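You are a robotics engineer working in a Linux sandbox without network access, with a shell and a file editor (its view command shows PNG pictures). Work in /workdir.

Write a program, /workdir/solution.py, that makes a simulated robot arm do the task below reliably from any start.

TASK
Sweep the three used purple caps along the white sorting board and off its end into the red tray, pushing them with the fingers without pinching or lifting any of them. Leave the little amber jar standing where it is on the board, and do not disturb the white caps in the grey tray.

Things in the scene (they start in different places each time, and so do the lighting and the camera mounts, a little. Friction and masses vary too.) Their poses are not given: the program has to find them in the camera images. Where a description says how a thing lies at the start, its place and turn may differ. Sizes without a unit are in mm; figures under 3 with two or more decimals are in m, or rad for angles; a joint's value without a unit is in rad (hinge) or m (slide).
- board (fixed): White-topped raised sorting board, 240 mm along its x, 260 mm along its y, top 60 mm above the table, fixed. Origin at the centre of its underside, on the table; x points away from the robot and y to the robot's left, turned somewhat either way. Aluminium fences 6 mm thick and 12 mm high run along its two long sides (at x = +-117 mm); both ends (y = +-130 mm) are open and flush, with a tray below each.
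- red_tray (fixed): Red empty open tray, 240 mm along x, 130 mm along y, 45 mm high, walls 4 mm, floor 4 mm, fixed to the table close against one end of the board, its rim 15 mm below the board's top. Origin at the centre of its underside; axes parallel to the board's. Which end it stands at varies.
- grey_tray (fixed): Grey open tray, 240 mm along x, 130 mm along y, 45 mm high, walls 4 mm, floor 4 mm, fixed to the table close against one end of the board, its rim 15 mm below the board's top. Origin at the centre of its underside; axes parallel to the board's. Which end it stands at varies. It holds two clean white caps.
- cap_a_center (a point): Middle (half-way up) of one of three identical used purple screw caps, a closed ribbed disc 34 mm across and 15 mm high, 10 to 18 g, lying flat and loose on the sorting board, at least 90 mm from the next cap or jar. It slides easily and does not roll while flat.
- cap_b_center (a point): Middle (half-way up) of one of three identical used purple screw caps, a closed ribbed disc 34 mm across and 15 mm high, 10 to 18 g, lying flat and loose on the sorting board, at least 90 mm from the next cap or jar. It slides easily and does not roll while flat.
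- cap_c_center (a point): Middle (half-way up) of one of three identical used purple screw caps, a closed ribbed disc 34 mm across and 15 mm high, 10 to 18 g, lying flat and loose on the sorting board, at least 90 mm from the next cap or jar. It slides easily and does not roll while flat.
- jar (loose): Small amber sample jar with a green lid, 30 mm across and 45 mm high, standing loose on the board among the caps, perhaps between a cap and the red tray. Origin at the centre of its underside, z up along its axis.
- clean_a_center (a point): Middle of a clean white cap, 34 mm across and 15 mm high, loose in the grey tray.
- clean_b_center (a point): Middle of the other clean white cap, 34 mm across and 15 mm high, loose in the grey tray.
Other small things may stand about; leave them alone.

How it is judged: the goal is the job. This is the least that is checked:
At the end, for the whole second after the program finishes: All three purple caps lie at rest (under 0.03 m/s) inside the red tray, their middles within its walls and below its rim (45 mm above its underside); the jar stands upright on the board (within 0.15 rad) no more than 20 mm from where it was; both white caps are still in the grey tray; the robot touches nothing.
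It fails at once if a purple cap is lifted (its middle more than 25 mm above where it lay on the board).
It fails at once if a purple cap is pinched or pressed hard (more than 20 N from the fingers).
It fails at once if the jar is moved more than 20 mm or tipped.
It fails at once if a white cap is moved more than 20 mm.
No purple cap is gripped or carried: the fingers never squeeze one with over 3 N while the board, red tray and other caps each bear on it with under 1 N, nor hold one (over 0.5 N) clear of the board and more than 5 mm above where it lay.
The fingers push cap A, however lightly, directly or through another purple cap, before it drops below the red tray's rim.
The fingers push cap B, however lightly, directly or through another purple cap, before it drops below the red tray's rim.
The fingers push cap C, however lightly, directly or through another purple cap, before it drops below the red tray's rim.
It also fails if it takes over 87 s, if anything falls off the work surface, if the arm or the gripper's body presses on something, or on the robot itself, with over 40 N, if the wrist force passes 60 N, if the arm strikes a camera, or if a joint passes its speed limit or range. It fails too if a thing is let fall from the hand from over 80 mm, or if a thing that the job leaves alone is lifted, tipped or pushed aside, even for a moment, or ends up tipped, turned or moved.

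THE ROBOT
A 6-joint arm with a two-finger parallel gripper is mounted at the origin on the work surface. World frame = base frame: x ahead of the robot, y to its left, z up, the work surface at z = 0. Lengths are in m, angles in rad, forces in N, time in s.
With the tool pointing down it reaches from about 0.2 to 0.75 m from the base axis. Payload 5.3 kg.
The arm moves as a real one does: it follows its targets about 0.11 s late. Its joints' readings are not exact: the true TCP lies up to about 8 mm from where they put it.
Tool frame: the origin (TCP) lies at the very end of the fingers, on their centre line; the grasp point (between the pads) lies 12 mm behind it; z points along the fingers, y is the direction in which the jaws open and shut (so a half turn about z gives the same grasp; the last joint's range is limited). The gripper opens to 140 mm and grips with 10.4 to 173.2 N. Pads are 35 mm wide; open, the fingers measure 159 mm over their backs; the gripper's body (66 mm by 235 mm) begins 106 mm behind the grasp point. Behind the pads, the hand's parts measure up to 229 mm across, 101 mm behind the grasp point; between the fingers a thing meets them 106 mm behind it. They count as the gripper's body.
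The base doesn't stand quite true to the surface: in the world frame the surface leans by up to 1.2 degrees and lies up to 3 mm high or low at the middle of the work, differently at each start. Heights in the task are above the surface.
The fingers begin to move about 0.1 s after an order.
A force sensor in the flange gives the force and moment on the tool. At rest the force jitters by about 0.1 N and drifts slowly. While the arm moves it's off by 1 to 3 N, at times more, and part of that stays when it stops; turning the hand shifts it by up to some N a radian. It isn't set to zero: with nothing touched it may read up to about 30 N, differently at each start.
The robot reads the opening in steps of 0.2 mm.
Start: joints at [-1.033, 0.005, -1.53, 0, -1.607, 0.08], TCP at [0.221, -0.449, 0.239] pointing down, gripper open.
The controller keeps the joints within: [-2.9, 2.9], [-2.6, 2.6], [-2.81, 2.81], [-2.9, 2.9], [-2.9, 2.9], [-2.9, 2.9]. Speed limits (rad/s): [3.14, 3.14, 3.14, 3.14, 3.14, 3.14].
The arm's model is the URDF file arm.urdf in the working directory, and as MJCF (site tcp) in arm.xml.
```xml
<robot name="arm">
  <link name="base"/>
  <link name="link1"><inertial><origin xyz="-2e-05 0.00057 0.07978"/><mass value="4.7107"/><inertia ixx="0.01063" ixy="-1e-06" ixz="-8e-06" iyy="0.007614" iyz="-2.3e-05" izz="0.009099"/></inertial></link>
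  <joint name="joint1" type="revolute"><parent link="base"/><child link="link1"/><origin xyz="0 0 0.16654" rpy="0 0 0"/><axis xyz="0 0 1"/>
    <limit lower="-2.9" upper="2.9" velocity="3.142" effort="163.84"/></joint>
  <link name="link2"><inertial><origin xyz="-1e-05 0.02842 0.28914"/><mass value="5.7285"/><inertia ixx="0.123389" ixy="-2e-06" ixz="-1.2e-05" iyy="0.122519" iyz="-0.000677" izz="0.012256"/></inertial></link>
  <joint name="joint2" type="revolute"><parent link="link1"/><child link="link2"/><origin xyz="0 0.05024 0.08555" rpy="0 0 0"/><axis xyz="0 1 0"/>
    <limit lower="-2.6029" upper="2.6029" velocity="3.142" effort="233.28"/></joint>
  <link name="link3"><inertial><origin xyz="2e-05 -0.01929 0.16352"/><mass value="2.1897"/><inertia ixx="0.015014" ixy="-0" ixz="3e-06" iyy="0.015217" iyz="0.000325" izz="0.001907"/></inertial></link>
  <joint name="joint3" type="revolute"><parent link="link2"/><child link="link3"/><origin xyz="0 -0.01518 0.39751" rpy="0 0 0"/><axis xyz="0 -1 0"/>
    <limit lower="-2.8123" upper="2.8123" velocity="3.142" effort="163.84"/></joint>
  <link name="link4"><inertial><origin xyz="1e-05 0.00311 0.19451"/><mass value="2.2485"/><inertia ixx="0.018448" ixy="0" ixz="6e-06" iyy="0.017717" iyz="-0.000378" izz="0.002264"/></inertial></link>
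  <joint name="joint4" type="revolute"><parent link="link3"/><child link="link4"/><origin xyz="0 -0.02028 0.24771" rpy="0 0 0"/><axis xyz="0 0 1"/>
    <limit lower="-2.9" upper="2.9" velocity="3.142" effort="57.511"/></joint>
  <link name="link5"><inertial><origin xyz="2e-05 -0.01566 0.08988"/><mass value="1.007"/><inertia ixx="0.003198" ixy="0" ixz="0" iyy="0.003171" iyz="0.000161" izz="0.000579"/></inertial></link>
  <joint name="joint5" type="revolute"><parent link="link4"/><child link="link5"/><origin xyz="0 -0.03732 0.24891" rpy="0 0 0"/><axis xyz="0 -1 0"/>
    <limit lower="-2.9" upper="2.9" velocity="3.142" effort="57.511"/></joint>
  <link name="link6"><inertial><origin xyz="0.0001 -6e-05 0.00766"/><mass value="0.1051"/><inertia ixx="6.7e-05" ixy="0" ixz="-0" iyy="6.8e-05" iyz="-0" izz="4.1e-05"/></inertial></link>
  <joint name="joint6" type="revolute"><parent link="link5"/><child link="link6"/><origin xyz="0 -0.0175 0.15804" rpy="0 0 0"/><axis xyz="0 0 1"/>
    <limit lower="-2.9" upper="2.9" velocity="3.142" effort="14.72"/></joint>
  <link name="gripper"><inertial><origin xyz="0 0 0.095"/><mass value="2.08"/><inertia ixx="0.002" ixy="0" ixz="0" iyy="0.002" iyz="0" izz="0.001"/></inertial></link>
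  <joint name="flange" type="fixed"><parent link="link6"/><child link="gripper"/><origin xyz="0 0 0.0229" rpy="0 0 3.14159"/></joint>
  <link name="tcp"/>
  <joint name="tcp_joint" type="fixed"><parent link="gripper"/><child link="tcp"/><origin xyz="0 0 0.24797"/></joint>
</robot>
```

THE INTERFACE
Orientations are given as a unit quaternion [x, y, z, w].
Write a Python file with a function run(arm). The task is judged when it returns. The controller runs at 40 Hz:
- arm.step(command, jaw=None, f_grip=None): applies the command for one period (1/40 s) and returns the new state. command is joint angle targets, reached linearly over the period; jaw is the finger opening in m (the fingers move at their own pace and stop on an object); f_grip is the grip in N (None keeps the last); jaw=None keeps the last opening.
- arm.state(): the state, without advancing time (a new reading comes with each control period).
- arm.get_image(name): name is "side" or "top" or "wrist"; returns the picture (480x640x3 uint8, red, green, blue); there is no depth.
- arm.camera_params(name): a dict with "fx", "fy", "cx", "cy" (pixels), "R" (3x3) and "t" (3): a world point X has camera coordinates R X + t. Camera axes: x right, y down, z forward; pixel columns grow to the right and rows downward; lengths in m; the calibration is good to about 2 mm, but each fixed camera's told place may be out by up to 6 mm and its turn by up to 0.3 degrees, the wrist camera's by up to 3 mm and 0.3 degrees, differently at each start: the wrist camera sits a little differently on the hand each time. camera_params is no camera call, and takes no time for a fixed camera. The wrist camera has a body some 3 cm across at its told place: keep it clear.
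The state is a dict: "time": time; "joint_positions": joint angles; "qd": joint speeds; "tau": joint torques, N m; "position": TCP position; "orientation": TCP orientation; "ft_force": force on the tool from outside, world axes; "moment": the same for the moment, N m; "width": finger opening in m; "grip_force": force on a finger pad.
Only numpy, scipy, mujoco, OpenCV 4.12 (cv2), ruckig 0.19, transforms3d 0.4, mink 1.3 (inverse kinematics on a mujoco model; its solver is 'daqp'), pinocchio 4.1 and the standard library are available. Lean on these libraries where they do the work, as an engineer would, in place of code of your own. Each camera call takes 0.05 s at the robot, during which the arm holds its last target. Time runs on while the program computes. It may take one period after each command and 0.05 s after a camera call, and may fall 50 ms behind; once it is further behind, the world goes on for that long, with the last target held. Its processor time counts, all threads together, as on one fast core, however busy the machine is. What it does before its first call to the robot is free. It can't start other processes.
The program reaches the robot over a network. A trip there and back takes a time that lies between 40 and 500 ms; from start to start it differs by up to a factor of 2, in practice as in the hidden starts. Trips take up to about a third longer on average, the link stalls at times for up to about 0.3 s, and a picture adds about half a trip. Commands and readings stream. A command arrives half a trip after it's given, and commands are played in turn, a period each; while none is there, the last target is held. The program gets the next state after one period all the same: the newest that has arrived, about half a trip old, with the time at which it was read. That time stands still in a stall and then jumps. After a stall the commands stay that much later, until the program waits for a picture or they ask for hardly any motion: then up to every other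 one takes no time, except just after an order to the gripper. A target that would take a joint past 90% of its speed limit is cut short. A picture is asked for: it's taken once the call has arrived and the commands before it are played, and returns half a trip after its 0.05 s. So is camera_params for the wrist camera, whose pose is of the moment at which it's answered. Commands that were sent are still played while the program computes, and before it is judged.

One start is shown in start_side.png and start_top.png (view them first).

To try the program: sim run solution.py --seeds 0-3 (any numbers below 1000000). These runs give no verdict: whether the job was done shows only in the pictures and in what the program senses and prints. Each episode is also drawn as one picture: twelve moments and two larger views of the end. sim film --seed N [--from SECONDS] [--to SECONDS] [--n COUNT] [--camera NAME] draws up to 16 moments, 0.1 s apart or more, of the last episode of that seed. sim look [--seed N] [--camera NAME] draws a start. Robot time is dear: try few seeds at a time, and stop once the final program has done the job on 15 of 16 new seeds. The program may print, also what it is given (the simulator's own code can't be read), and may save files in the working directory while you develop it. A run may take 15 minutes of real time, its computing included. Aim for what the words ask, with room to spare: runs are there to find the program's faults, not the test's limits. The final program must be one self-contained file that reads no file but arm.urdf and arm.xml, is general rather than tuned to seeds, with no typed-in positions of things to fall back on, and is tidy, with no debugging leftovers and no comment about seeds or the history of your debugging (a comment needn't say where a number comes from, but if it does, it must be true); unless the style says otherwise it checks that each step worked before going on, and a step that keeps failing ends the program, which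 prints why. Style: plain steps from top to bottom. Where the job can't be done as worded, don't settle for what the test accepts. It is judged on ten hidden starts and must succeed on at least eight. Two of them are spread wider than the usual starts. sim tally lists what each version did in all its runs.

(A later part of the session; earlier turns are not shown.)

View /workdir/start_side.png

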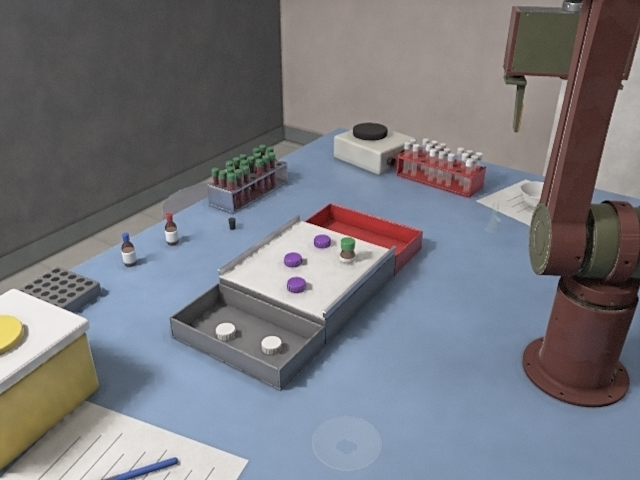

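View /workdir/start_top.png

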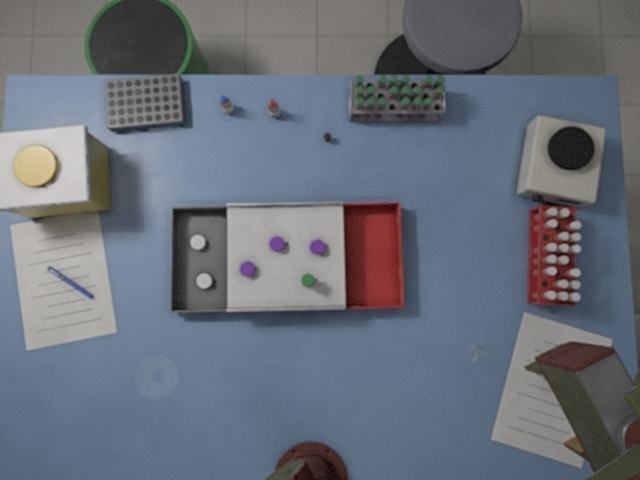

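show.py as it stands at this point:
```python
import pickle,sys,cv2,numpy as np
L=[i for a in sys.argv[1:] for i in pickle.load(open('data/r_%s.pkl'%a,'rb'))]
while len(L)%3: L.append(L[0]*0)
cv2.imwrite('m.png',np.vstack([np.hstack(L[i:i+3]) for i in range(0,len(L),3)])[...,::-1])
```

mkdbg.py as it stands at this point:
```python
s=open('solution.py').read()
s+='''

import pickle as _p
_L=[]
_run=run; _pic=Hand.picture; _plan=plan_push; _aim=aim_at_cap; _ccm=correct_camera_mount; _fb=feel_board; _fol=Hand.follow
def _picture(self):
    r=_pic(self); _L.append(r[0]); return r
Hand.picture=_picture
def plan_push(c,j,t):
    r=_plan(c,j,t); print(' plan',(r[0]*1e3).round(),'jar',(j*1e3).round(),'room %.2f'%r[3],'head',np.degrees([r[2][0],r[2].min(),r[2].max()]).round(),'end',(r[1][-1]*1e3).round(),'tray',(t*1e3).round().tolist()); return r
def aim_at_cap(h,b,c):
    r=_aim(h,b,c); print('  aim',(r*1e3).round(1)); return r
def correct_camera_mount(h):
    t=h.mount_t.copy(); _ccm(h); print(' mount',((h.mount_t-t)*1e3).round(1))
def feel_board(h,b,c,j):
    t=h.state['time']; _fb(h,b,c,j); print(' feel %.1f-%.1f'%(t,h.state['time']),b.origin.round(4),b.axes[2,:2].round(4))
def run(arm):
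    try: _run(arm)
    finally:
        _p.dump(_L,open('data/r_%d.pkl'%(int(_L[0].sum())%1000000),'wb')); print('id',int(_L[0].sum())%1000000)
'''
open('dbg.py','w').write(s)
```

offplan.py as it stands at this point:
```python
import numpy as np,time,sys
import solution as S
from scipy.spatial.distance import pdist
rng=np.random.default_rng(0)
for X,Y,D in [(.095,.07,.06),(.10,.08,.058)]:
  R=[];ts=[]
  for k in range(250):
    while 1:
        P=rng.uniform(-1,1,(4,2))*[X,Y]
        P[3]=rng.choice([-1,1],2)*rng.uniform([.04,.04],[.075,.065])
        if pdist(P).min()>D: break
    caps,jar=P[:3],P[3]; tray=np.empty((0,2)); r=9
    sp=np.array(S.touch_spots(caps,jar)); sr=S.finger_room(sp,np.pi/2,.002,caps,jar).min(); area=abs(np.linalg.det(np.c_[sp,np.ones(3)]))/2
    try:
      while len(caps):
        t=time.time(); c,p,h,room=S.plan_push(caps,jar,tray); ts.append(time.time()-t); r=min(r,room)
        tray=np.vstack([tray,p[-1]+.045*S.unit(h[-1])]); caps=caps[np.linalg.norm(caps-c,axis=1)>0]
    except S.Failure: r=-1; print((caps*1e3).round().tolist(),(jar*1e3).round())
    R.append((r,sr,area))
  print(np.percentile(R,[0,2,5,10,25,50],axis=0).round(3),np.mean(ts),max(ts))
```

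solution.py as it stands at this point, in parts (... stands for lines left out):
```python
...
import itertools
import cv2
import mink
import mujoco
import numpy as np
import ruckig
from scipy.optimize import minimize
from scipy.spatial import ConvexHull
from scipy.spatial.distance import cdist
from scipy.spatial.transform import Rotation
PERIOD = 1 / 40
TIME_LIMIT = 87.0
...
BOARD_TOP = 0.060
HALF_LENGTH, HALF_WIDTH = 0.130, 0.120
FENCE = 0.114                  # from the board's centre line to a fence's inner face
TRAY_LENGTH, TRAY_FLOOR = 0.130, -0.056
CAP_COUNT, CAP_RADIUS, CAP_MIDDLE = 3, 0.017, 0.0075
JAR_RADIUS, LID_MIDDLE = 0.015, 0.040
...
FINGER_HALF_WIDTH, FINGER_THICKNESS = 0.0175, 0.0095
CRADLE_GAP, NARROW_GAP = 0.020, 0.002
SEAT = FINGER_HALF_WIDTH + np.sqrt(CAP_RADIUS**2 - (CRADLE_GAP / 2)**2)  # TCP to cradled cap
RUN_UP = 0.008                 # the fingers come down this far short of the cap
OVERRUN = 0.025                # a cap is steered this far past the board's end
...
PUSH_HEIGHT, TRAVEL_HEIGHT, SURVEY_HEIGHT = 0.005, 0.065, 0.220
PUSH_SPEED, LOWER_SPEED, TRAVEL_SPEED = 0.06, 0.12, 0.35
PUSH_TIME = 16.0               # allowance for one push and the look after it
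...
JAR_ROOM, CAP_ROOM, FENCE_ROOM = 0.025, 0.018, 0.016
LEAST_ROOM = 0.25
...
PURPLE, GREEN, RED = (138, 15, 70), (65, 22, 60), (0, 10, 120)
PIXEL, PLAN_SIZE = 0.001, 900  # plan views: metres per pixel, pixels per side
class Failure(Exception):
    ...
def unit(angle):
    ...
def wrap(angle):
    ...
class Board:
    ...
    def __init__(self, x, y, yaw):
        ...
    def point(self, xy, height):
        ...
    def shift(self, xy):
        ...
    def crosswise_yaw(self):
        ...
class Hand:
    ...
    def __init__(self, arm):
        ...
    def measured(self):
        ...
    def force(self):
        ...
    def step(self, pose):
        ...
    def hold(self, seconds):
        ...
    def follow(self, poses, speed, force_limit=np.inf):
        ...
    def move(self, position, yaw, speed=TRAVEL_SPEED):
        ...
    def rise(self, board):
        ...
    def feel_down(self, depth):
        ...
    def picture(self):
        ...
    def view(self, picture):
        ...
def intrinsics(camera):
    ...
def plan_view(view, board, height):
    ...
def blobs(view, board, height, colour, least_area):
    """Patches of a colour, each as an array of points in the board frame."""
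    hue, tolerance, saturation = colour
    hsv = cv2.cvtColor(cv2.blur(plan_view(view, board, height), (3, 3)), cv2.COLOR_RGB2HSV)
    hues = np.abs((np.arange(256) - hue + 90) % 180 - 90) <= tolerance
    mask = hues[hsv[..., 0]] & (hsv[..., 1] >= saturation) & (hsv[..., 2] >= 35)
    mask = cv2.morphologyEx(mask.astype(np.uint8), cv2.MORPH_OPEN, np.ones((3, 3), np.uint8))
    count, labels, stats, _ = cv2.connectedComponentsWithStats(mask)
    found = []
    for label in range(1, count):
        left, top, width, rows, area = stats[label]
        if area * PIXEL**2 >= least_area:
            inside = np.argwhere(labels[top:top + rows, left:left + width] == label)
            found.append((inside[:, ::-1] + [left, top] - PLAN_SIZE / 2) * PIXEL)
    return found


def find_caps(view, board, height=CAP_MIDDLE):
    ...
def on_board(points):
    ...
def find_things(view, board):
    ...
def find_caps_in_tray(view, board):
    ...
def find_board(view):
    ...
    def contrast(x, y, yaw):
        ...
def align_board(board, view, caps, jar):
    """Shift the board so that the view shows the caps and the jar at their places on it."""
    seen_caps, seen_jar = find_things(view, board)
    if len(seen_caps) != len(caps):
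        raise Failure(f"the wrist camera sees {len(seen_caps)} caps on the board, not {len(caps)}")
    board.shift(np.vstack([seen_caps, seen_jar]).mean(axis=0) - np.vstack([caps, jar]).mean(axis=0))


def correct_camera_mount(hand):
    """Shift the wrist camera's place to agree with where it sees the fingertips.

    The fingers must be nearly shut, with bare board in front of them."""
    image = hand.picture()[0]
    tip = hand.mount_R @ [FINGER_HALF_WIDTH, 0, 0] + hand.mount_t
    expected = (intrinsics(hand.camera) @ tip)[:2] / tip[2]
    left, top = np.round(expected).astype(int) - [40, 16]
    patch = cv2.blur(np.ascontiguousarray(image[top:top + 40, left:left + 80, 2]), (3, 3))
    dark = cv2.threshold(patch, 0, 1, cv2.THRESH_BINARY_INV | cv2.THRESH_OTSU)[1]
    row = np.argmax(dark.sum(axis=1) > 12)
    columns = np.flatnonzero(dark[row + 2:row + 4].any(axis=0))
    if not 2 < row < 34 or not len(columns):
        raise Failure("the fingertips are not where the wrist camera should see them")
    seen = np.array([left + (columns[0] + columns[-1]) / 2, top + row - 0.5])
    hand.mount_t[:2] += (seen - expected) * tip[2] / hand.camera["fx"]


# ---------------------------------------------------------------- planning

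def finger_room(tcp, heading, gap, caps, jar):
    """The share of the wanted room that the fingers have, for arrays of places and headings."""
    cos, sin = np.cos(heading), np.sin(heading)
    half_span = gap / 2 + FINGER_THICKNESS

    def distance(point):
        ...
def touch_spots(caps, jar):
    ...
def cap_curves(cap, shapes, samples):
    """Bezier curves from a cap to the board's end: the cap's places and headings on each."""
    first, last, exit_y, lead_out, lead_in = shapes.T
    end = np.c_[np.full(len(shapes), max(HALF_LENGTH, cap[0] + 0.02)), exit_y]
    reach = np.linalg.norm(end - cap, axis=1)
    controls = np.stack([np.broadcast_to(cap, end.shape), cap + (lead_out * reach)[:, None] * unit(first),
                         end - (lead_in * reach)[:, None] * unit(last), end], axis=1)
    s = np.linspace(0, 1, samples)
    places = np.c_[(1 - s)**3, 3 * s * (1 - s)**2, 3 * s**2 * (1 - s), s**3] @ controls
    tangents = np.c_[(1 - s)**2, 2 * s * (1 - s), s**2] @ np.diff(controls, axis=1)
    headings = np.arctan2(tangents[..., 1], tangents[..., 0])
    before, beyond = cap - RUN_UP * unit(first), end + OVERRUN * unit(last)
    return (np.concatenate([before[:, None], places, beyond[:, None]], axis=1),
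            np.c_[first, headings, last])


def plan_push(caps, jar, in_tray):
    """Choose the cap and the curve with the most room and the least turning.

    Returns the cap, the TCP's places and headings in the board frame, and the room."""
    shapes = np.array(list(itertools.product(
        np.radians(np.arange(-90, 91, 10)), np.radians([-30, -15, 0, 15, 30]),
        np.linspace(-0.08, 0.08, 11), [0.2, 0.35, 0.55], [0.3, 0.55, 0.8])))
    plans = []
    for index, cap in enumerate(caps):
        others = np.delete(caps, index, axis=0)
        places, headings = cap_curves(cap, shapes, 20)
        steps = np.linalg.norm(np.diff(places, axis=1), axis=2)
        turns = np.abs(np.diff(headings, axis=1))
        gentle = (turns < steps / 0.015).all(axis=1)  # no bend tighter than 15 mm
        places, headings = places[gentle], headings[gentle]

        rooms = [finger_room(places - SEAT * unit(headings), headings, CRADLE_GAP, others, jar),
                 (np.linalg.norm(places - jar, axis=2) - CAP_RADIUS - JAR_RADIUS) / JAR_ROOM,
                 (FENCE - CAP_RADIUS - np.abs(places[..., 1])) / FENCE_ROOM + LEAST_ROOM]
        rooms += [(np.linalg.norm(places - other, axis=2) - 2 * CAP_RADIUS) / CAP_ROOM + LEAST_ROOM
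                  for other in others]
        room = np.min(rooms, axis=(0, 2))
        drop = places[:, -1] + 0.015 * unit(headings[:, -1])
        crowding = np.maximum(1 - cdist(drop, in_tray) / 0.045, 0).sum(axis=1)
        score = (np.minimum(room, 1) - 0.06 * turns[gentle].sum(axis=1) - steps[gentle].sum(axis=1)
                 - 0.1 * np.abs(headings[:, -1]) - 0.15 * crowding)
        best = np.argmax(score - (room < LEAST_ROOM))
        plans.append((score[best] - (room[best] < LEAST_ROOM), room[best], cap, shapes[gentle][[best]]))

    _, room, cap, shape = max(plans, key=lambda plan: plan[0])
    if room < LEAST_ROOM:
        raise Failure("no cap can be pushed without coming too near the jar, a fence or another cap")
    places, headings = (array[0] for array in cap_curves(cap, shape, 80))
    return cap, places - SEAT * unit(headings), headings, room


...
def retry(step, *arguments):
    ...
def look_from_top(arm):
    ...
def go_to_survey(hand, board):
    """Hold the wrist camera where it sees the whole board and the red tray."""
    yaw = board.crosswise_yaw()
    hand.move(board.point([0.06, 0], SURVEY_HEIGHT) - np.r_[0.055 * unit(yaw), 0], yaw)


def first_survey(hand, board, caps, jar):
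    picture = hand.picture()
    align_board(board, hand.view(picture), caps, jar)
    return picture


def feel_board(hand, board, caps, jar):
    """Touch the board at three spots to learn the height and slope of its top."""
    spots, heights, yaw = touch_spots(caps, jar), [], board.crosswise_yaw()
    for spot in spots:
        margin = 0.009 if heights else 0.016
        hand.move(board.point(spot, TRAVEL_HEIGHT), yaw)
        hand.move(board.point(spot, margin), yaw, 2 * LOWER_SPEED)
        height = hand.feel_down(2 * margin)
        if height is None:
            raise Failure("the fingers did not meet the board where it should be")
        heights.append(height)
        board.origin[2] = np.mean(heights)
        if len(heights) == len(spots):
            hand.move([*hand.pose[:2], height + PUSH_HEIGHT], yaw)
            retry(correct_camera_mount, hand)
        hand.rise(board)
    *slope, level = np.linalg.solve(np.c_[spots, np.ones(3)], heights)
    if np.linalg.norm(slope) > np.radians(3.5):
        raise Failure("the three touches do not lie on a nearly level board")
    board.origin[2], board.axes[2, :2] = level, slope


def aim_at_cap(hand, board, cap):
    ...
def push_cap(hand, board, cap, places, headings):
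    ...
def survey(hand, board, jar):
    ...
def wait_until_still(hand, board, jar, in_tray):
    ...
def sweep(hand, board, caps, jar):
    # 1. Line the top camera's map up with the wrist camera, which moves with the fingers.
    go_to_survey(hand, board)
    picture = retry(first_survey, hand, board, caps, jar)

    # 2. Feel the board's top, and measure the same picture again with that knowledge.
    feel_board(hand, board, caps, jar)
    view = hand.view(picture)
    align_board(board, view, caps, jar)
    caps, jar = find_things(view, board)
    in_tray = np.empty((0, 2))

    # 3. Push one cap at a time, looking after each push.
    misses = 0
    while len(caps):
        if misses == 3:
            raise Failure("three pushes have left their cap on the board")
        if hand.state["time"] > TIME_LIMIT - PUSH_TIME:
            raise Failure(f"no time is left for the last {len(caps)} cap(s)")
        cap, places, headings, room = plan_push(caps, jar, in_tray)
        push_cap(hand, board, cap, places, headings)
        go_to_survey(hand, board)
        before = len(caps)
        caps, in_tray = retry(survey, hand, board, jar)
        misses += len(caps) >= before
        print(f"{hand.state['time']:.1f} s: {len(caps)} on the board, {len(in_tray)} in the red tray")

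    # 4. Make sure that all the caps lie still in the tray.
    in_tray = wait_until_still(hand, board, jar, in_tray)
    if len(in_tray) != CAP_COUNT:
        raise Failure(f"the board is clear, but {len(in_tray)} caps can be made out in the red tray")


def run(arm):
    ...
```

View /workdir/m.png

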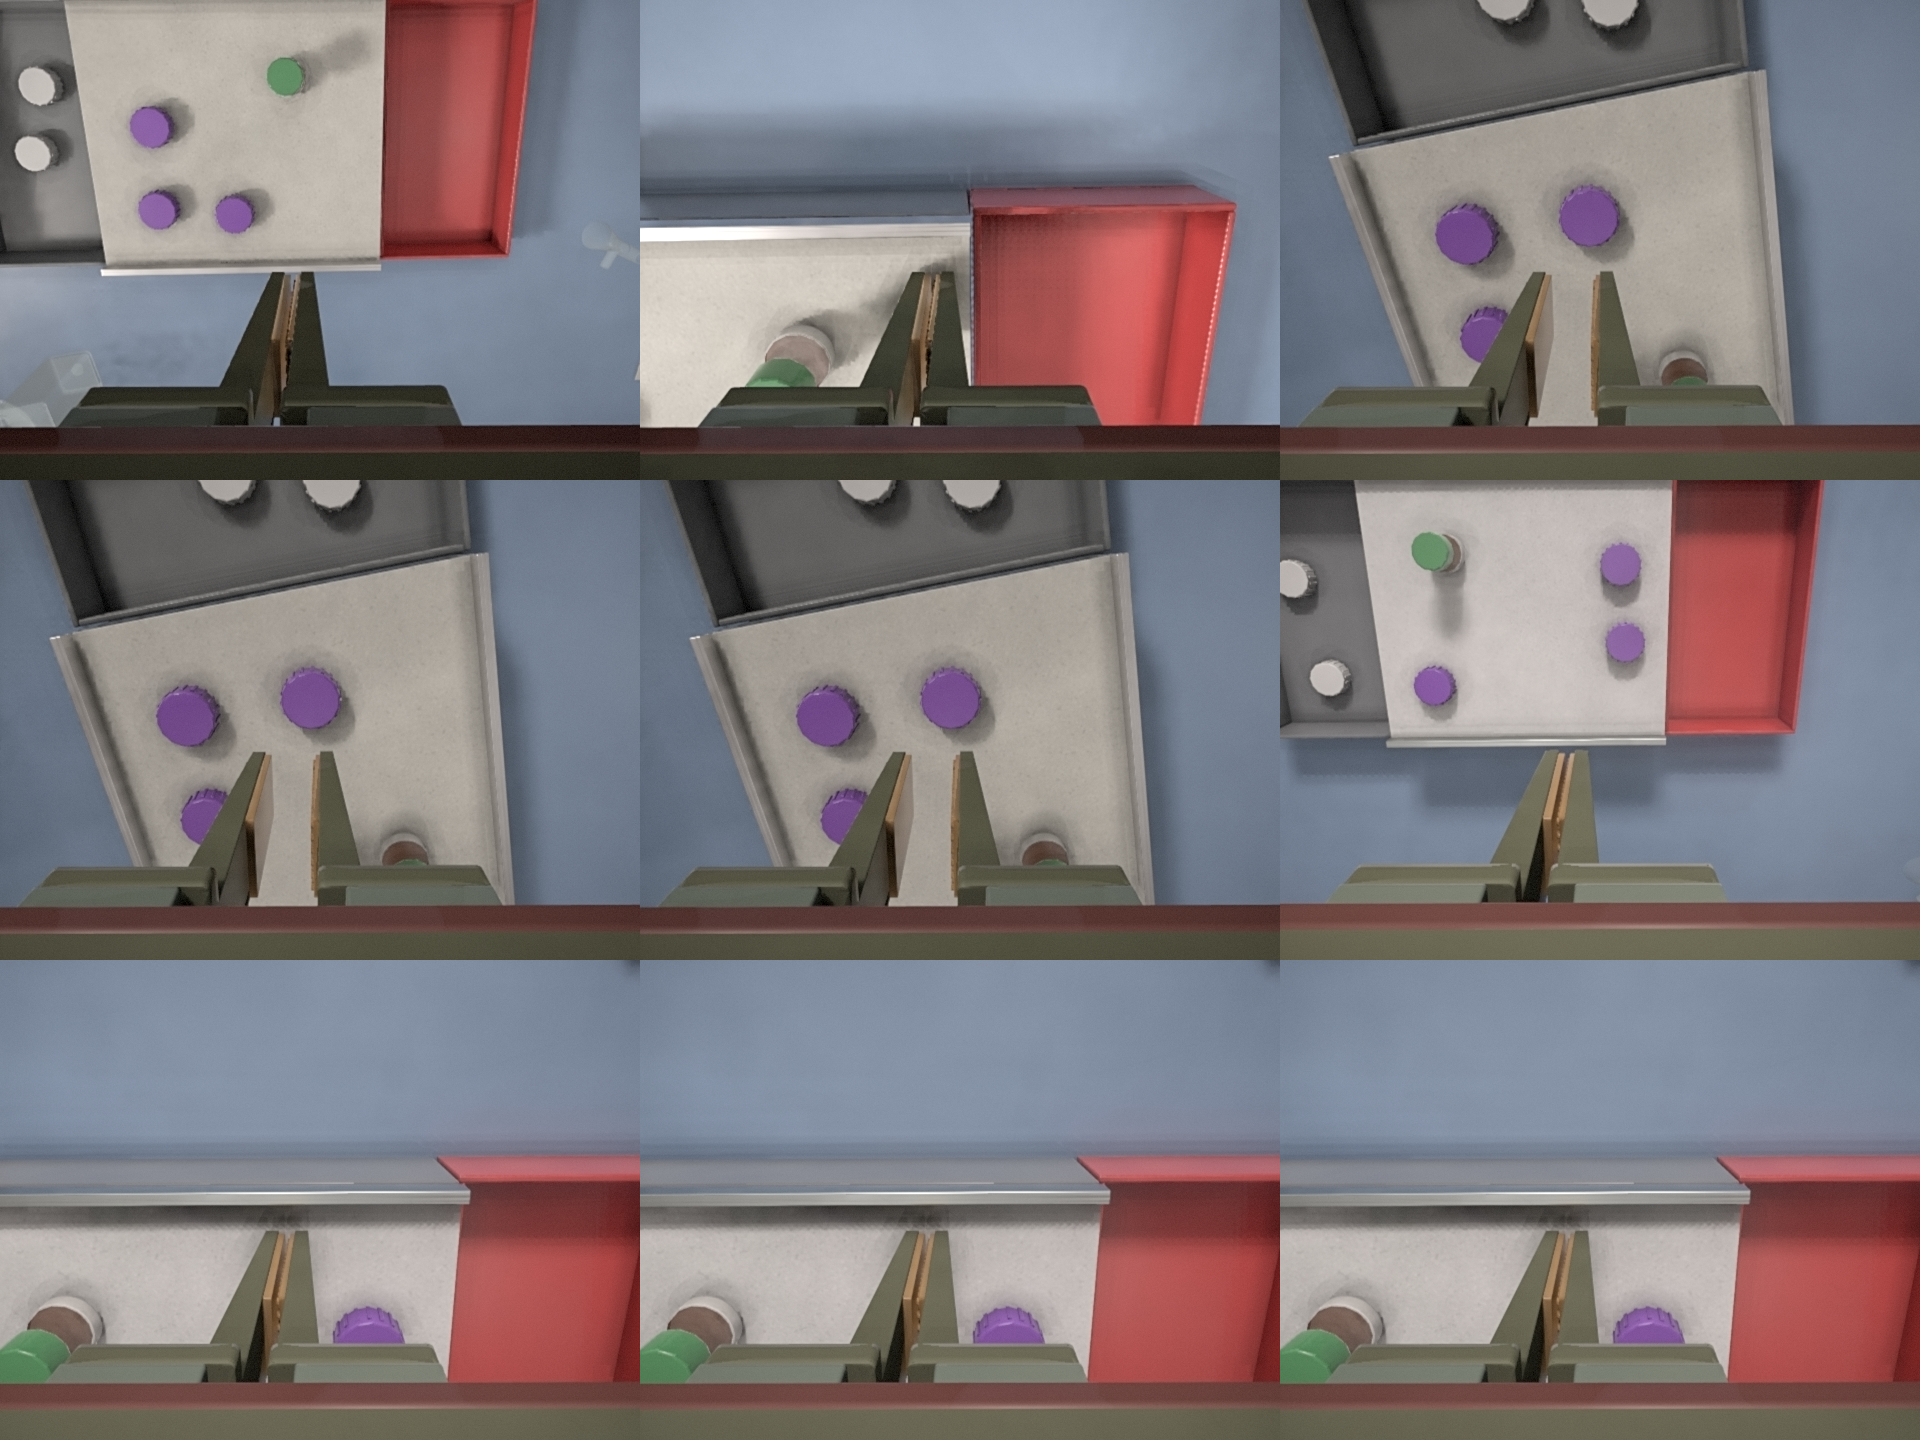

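```bash
cd /workdir; cat > cal.py <<'E'
import pickle,numpy as np,cv2,glob
import solution as S
from scipy.optimize import least_squares
from scipy.spatial.transform import Rotation as Rot
o=pickle.load(open('data/g.pkl','rb'))
b=S.Board(.488,-.034,-1.82); b.origin[2]=.0656; b.axes[2,:2]=[-.0108,-.0014]
def see(D,d):
    im,c=D['wrist']; c=dict(c,t=c['t']+d); v=(im,c)
    caps=S.find_caps(v,b); return caps
for D in o[1:]: print((see(D,0)*1e3).round(1).tolist())
ref=np.array([-.069,.013])
def res(d):
    P=[]
    for D in o[2:]:
        c=see(D,np.r_[d,0]); P.append(c[np.argmin(np.linalg.norm(c-ref,axis=1))])
    return (P-np.mean(P,0)).ravel()*1e3
r=least_squares(res,[.001,.001],diff_step=.5); print(r.x,r.fun)
D=o[3];c=D['wrist'][1];s=D['s'];R=Rot.from_quat(s['orientation']).as_matrix()
for x in (.0175,.015,.0125):
    t=c['R']@(s['position']+R@[x,0,0])+c['t']+np.r_[r.x,0]; print(x,S.intrinsics(c)@t/t[2])
T=[]
for im in [D['wrist'][0] for D in o[1:4:2]]+[pickle.load(open(f,'rb'))[k] for f in glob.glob('data/r_*') for k in (0,1)]:
    p=cv2.blur(im[249:289,250:330].astype(np.float32),(3,3)); y=np.clip(255*(p[...,1]-p[...,2])/(p[...,1]+p[...,2]+1)*2+100,0,255).astype(np.uint8)
    print(y[5,40],y[35,25:60:4])
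    T.append(np.hstack([im[249:289,250:330],np.dstack([y]*3)]))
cv2.imwrite('m.png',cv2.resize(np.vstack(T),None,fx=5,fy=5,interpolation=0)[...,::-1])
E
python3 cal.py
```

View /workdir/m.png

```text
[[0.3, -63.2], [-68.0, -59.3], [-66.9, 14.0]]
[[-67.3, -59.9], [2.2, -59.3], [-66.3, 13.4]]
[[-3.4, -62.3], [-71.0, 15.6]]
[[-2.3, -56.3], [-65.3, -55.0], [-64.2, 18.8]]
[0.00062586 0.00359452] [-0.04482021 -0.1472601   0.09735922  0.03967683 -0.05253901  0.10758328]
0.0175 [291.05949802 272.79338816   1.        ]
0.015 [291.16594734 277.71650662   1.        ]
0.0125 [291.27169935 282.60737592   1.        ]
112 [162 170 145 142 154 143 142 133 139]
114 [168 171 151 145 154 136 143 143 146]
106 [158 161 150 137 149 152 149 148 131]
120 [172 175 148 146 159 156 150 150 138]
112 [168 178 143 139  94 125 142 138 137]
113 [166 174 146 152 147 148 157 145 146]
```

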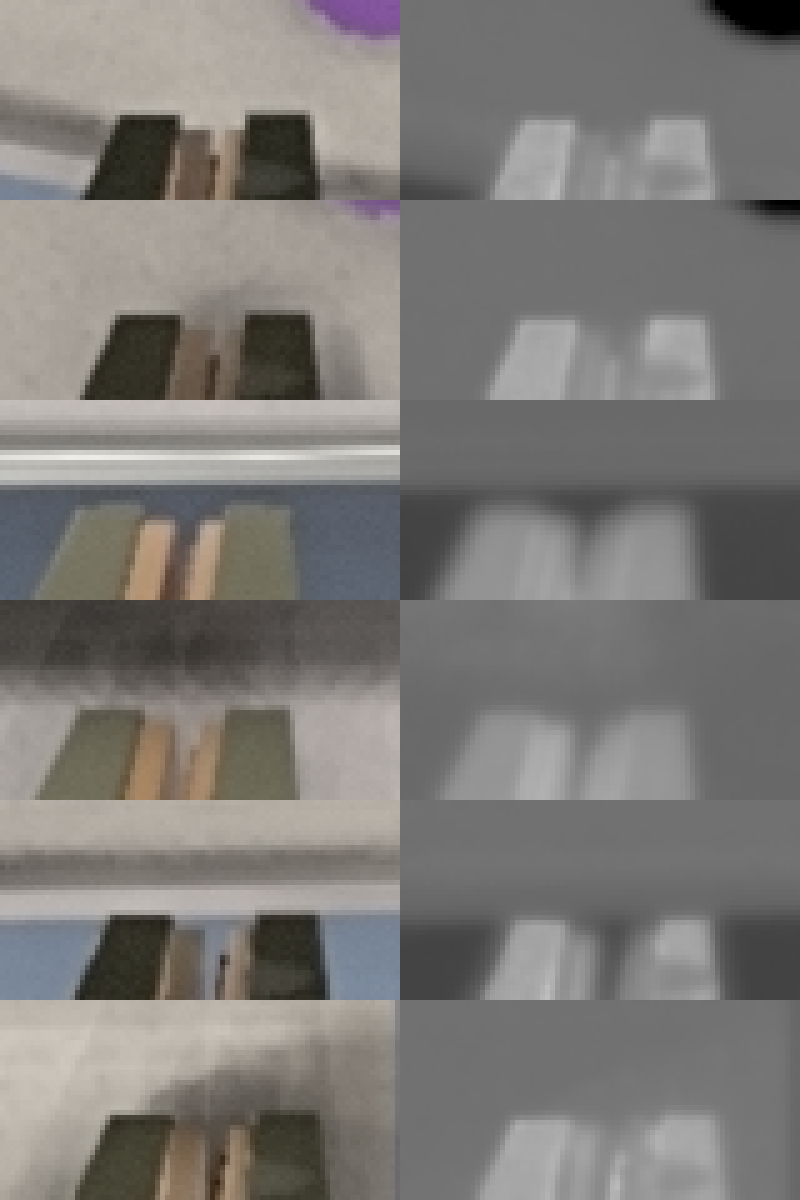

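```bash
cd /workdir; python3 - <<'E'
s=open('solution.py').read()
def rep(a,b):
    global s
    assert s.count(a)==1,a
    s=s.replace(a,b)
a=s.index('def correct_camera_mount'); b=s.index('# ---------------------------------------------------------------- planning')
s=s[:a]+'''def correct_camera_mount(hand, image):
    """Shift the wrist camera's place to agree with where it sees the nearly shut fingertips."""
    tip = hand.mount_R @ [FINGER_HALF_WIDTH, 0, 0] + hand.mount_t
    expected = (intrinsics(hand.camera) @ tip)[:2] / tip[2]
    left, top = np.round(expected).astype(int) - [40, 18]
    patch = cv2.blur(image[top:top + 44, left:left + 80].astype(np.float32), (3, 3))
    # The fingers are yellower than the board and the table, in light and in shadow.
    yellow = (patch[..., 1] - patch[..., 2]) / (patch[..., 1] + patch[..., 2] + 1)
    fingers = yellow > (np.percentile(yellow[:6], 90) + np.percentile(yellow[-8:], 65)) / 2
    row = np.argmax(fingers.sum(axis=1) > 12)
    columns = np.flatnonzero(fingers[row + 1:row + 3].any(axis=0))
    if not (5 < row < 32 and len(columns) and 32 < np.ptp(columns) < 54):
        raise Failure("the fingertips are not where the wrist camera should see them")
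    seen = np.array([left + (columns[0] + columns[-1]) / 2, top + row - 0.5])
    hand.mount_t[:2] += (seen - expected) * tip[2] / hand.camera["fx"]


'''+s[b:]
rep('''    picture = hand.picture()
    align_board''','''    picture = hand.picture()
    correct_camera_mount(hand, picture[0])
    align_board''')
rep('''        if len(heights) == len(spots):
            hand.move([*hand.pose[:2], height + PUSH_HEIGHT], yaw)
            retry(correct_camera_mount, hand)
''','')
rep("0.055 * unit(yaw)","0.042 * unit(yaw)")
rep('''the cap's places and headings on each."""
    first, last, exit_y, lead_out, lead_in = shapes.T''','''the cap's places and the hand's headings.

    The hand may start off turned from the curve by a skew, which the cradle allows."""
    first, last, exit_y, lead_out, lead_in, skew = shapes.T''')
rep('''tangents[..., 0])
    before, beyond = cap - RUN_UP * unit(first),''','''tangents[..., 0]) + np.outer(skew, 1 - s)
    before, beyond = cap - RUN_UP * unit(first + skew),''')
rep("np.c_[first, headings, last]","np.c_[first + skew, headings, last]")
rep('''np.radians(np.arange(-90, 91, 10)), np.radians([-30, -15, 0, 15, 30]),
        np.linspace(-0.08, 0.08, 11), [0.2, 0.35, 0.55], [0.3, 0.55, 0.8])))''','''np.radians(np.arange(-80, 81, 10)), np.radians([-30, -15, 0, 15, 30]),
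        np.linspace(-0.08, 0.08, 9), [0.2, 0.35, 0.55], [0.3, 0.65], np.radians([-20, 0, 20]))))''')
rep("- 0.15 * crowding)","- 0.6 * np.abs(shapes[gentle, -1]) - 0.15 * crowding)")
rep("cap, places, headings, room = plan_push","cap, places, headings = plan_push")
rep("headings, room\n","headings\n")
rep("in the board frame, and the room.","in the board frame.")
rep("Returns the cap, the TCP's","Returns the cap, and the TCP's")
open('solution.py','w').write(s)
s=open('mkdbg.py').read()
rep("s=open('solution.py').read()","s=open('solution.py').read().replace('unit(headings), headings\\n','unit(headings), headings, room, shape\\n').replace('headings = plan_push','headings, _, _ = plan_push')")
rep("correct_camera_mount(h):","correct_camera_mount(h,i):"); rep("_ccm(h)","_ccm(h,i)"); rep("'head',","'skew',round(r[4][0,-1],2),'head',")
open('mkdbg.py','w').write(s)
E
python3 mkdbg.py; sed -i 's/import solution as S/import dbg as S/; s/c,p,h,room=S.plan_push/c,p,h,room,_=S._plan/' offplan.py; python3 offplan.py;  sim run dbg.py --seeds 0-1
```

```text
[[0.325 0.901 0.014]
 [0.638 0.905 0.016]
 [0.789 0.916 0.016]
 [0.862 0.931 0.019]
 [0.965 0.97  0.019]
 [1.007 1.031 0.019]] 0.2060891284942627 0.6831867694854736
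[[14.0, 75.0]] [73. 51.]
[[20.0, -74.0]] [ 72. -44.]
[[-1.     0.9    0.014]
 [ 0.34   0.902  0.015]
 [ 0.554  0.912  0.016]
 [ 0.794  0.923  0.019]
 [ 0.906  0.963  0.019]
 [ 0.996  1.031  0.019]] 0.21018594758395842 1.3284275531768799
seed 0: ran (55.17 s, 0.53 s of it while the program computed)
  peaks (forces smoothed over 0.04 s; joint_speed as a share of its limit): {'wrist_N': 24.03, 'joint_speed': 0.55}
  printed:
     mount [1.1 3.5 0. ]
     feel 3.4-21.6 [ 0.4914 -0.0344  0.0656] [-0.0108 -0.0016]
     plan [-69.  13.] jar [49. 53.] room 1.15 skew 0.0 head [-10. -12.   0.] end [124. -20.] tray []
      aim [ 0.6 -1.4]
    32.6 s: 2 on the board, 1 in the red tray
     plan [ -4. -64.] jar [49. 53.] room 0.89 skew -0.35 head [-60. -60.   8.] end [124. -60.] tray [[173.0, -20.0]]
      aim [ 2.5 -0.5]
    42.2 s: 1 on the board, 2 in the red tray
     plan [-71. -60.] jar [49. 53.] room 1.00 skew 0.0 head [20. 19. 30.] end [125.  17.] tray [[177.0, -59.0], [173.0, -20.0]]
      aim [ 1.  -0.7]
    52.6 s: 0 on the board, 3 in the red tray
    Done: the three caps lie in the red tray and the jar stands where it was
    id 459106
seed 1: ran (49.43 s, 0.34 s of it while the program computed)
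  peaks (forces smoothed over 0.04 s; joint_speed as a share of its limit): {'wrist_N': 23.43, 'joint_speed': 0.6}
  printed:
     mount [-1.8  2.5  0. ]
     feel 3.6-20.7 [0.4951 0.1327 0.0636] [-0.0029 -0.0151]
     plan [87. 39.] jar [-61.  49.] room 1.60 skew 0.0 head [0. 0. 2.] end [124.  40.] tray []
      aim [ 3.1 -2.2]
    28.8 s: 2 on the board, 1 in the red tray
     plan [ 90. -27.] jar [-61.  49.] room 3.64 skew 0.0 head [10.  0. 12.] end [124. -20.] tray [[178.0, 41.0]]
      aim [ 1.9 -1.6]
    36.2 s: 1 on the board, 2 in the red tray
     plan [-82. -66.] jar [-61.  49.] room 1.73 skew 0.0 head [0. 0. 2.] end [124. -60.] tray [[182.0, -19.0], [179.0, 42.0]]
      aim [ 1.  -1.1]
    47.0 s: 0 on the board, 3 in the red tray
    Done: the three caps lie in the red tray and the jar stands where it was
    id 84510
seed 0 drawn, picture: /workdir/pics/film_8_0.png
seed 1 drawn, picture: /workdir/pics/film_8_1.png
2 run
```

```bash
cd /workdir; python3 show.py 459106; sim film --seed 0 --from 35.5 --to 41 --n 16 --camera wrist
```

View /workdir/m.png

View /workdir/pics/film_8_0.png

```text
picture: /workdir/pics/part_0_0.png
```

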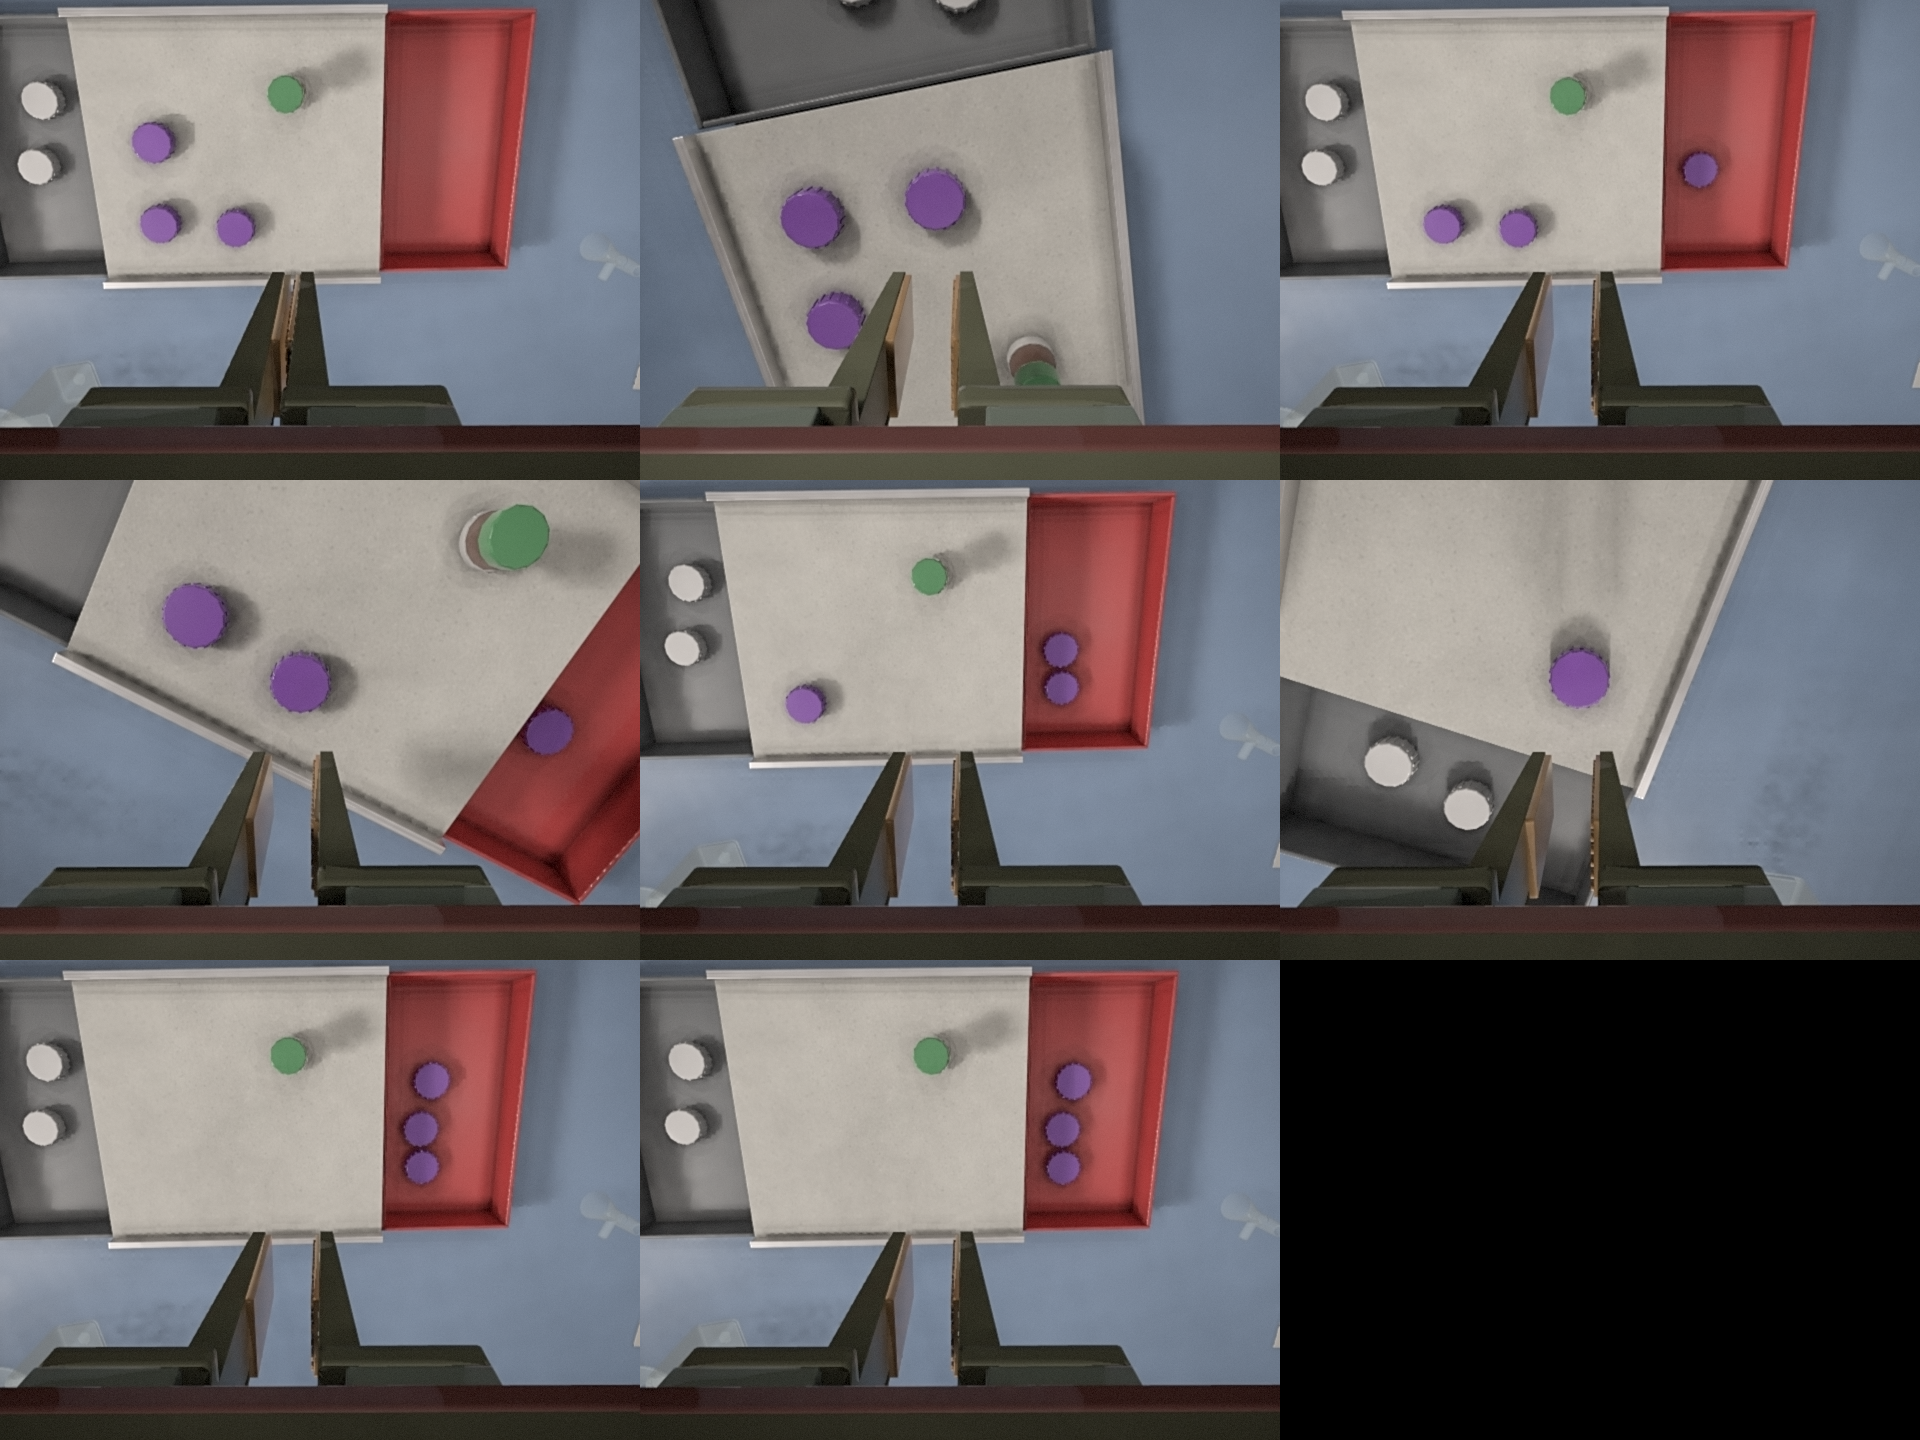

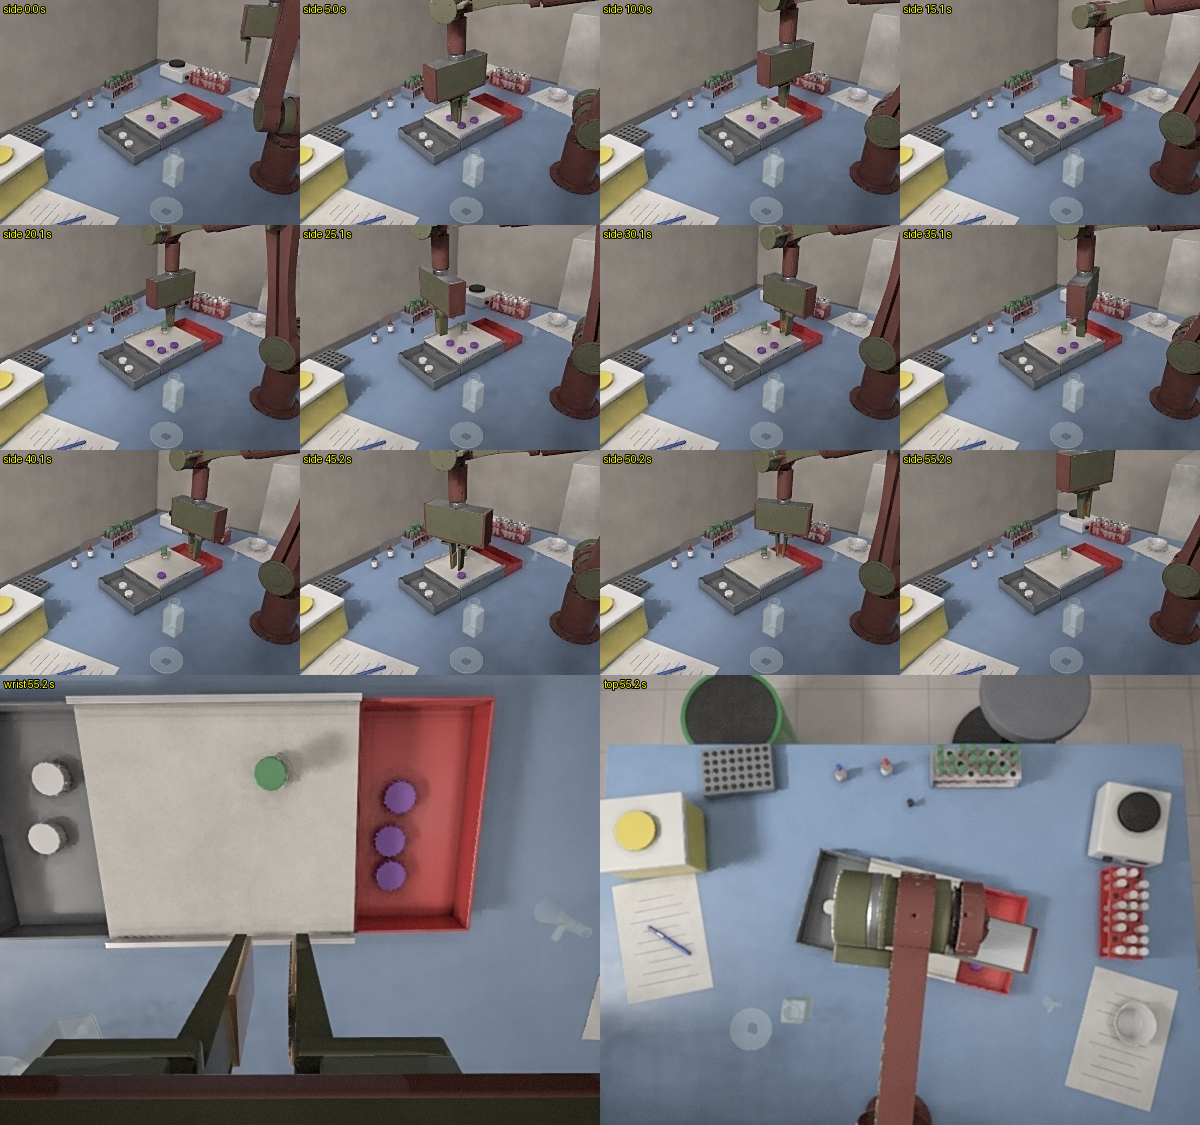

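View /workdir/pics/part_0_0.png

```bash
cd /workdir; sim film --seed 0 --from 49.4 --to 50.9 --n 16 --camera wrist; sim run dbg.py --seeds 5-8
```

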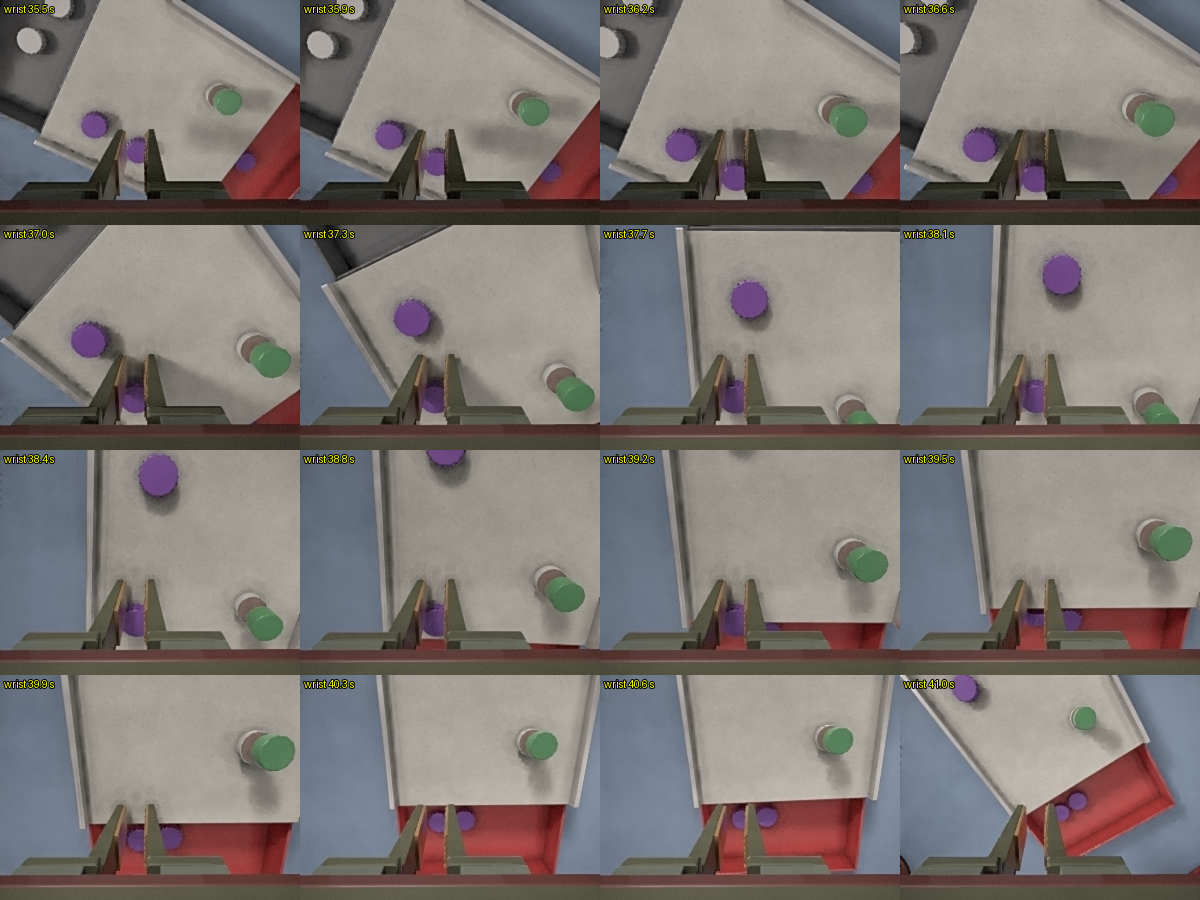

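```text
picture: /workdir/pics/part_1_0.png
seed 5: ran (58.08 s, 0.62 s of it while the program computed)
  peaks (forces smoothed over 0.04 s; joint_speed as a share of its limit): {'wrist_N': 20.01, 'joint_speed': 0.58}
  printed:
     mount [ 1.3 -0.8  0. ]
     feel 3.6-19.0 [ 0.6002 -0.0217  0.0622] [0.0172 0.0002]
     plan [-20.  14.] jar [68. 48.] room 1.03 skew 0.0 head [-20. -20.   0.] end [124. -20.] tray []
      aim [-1.6  1.6]
    28.4 s: 2 on the board, 1 in the red tray
     plan [-97. -21.] jar [68. 48.] room 1.06 skew 0.0 head [ 40. -33.  40.] end [124. -58.] tray [[177.0, -21.0]]
      aim [-0.6  1.8]
    The fingers met resistance; the push was broken off
    37.9 s: 2 on the board, 1 in the red tray
     plan [ 60. -21.] jar [68. 48.] room 1.08 skew 0.0 head [-30. -33. -15.] end [124. -58.] tray [[178.0, -21.0]]
      aim [-2.1  1.7]
    45.7 s: 1 on the board, 2 in the red tray
     plan [-40. -49.] jar [68. 48.] room 1.11 skew 0.0 head [20. 15. 20.] end [124.  -2.] tray [[173.0, -60.0], [177.0, -21.0]]
      aim [-0.5  1.7]
    55.7 s: 0 on the board, 3 in the red tray
    Done: the three caps lie in the red tray and the jar stands where it was
    id 688466
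seed 6: ran (54.12 s, 0.3 s of it while the program computed)
  peaks (forces smoothed over 0.04 s; joint_speed as a share of its limit): {'wrist_N': 22.69, 'joint_speed': 0.56}
  printed:
     mount [0.8 2.1 0. ]
     feel 4.0-23.5 [ 0.5588 -0.0342  0.0652] [0.0026 0.0127]
     plan [ 79. -69.] jar [-53.  60.] room 0.99 skew 0.0 head [10.  0. 13.] end [124. -60.] tray []
      aim [-3.6  2.5]
    31.9 s: 2 on the board, 1 in the red tray
     plan [22. 25.] jar [-53.  60.] room 1.09 skew 0.0 head [30.  0. 30.] end [124.  40.] tray [[171.0, -58.0]]
      aim [0.1 2.1]
    41.1 s: 1 on the board, 2 in the red tray
     plan [-37. -57.] jar [-53.  60.] room 1.75 skew 0.0 head [10. 10. 15.] end [124. -22.] tray [[171.0, -58.0], [179.0, 47.0]]
      aim [0.6 2.6]
    51.4 s: 0 on the board, 3 in the red tray
    Done: the three caps lie in the red tray and the jar stands where it was
    id 590258
seed 7: ran (52.11 s, 0.64 s of it while the program computed)
  peaks (forces smoothed over 0.04 s; joint_speed as a share of its limit): {'wrist_N': 21.81, 'joint_speed': 0.55}
  printed:
     mount [-0.6  2.5  0. ]
     feel 3.6-20.4 [0.4894 0.1289 0.0665] [-0.0181  0.0087]
     plan [ 36. -19.] jar [62. 55.] room 1.01 skew 0.0 head [10.  0. 15.] end [124.   0.] tray []
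      aim [-0.8 -1. ]
    29.7 s: 2 on the board, 1 in the red tray
     plan [ 1. 35.] jar [62. 55.] room 1.11 skew 0.0 head [-60. -60. -15.] end [124. -38.] tray [[153.0, -1.0]]
      aim [ 2.5 -0.3]
    39.2 s: 1 on the board, 2 in the red tray
     plan [-66.  33.] jar [62. 55.] room 1.44 skew 0.0 head [-20. -30. -20.] end [125. -57.] tray [[179.0, -44.0], [153.0, -2.0]]
      aim [ 1.1 -0.4]
    49.7 s: 0 on the board, 3 in the red tray
    Done: the three caps lie in the red tray and the jar stands where it was
    id 770692
seed 8: ran (49.47 s, 0.38 s of it while the program computed)
  peaks (forces smoothed over 0.04 s; joint_speed as a share of its limit): {'wrist_N': 21.72, 'joint_speed': 0.57}
  printed:
     mount [-0.3  2.1  0. ]
     feel 3.6-19.7 [0.6065 0.0016 0.0626] [-0.0011  0.0053]
     plan [ 90. -38.] jar [-64. -49.] room 1.07 skew 0.0 head [ 0. -4.  0.] end [124. -40.] tray []
      aim [-0.4  1.9]
    27.5 s: 2 on the board, 1 in the red tray
     plan [11. 12.] jar [-64. -49.] room 0.99 skew 0.0 head [70.  0. 70.] end [124.  60.] tray [[175.0, -41.0]]
      aim [1.6 1.4]
    36.8 s: 1 on the board, 2 in the red tray
     plan [-58.  15.] jar [-64. -49.] room 1.15 skew 0.0 head [0. 0. 2.] end [124.  20.] tray [[174.0, -40.0], [179.0, 61.0]]
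      aim [0.5 1.1]
    47.2 s: 0 on the board, 3 in the red tray
    Done: the three caps lie in the red tray and the jar stands where it was
    id 671544
seed 5 drawn, picture: /workdir/pics/film_12_5.png
seed 6 drawn, picture: /workdir/pics/film_12_6.png
seed 7 drawn, picture: /workdir/pics/film_12_7.png
seed 8 drawn, picture: /workdir/pics/film_12_8.png
4 run
```

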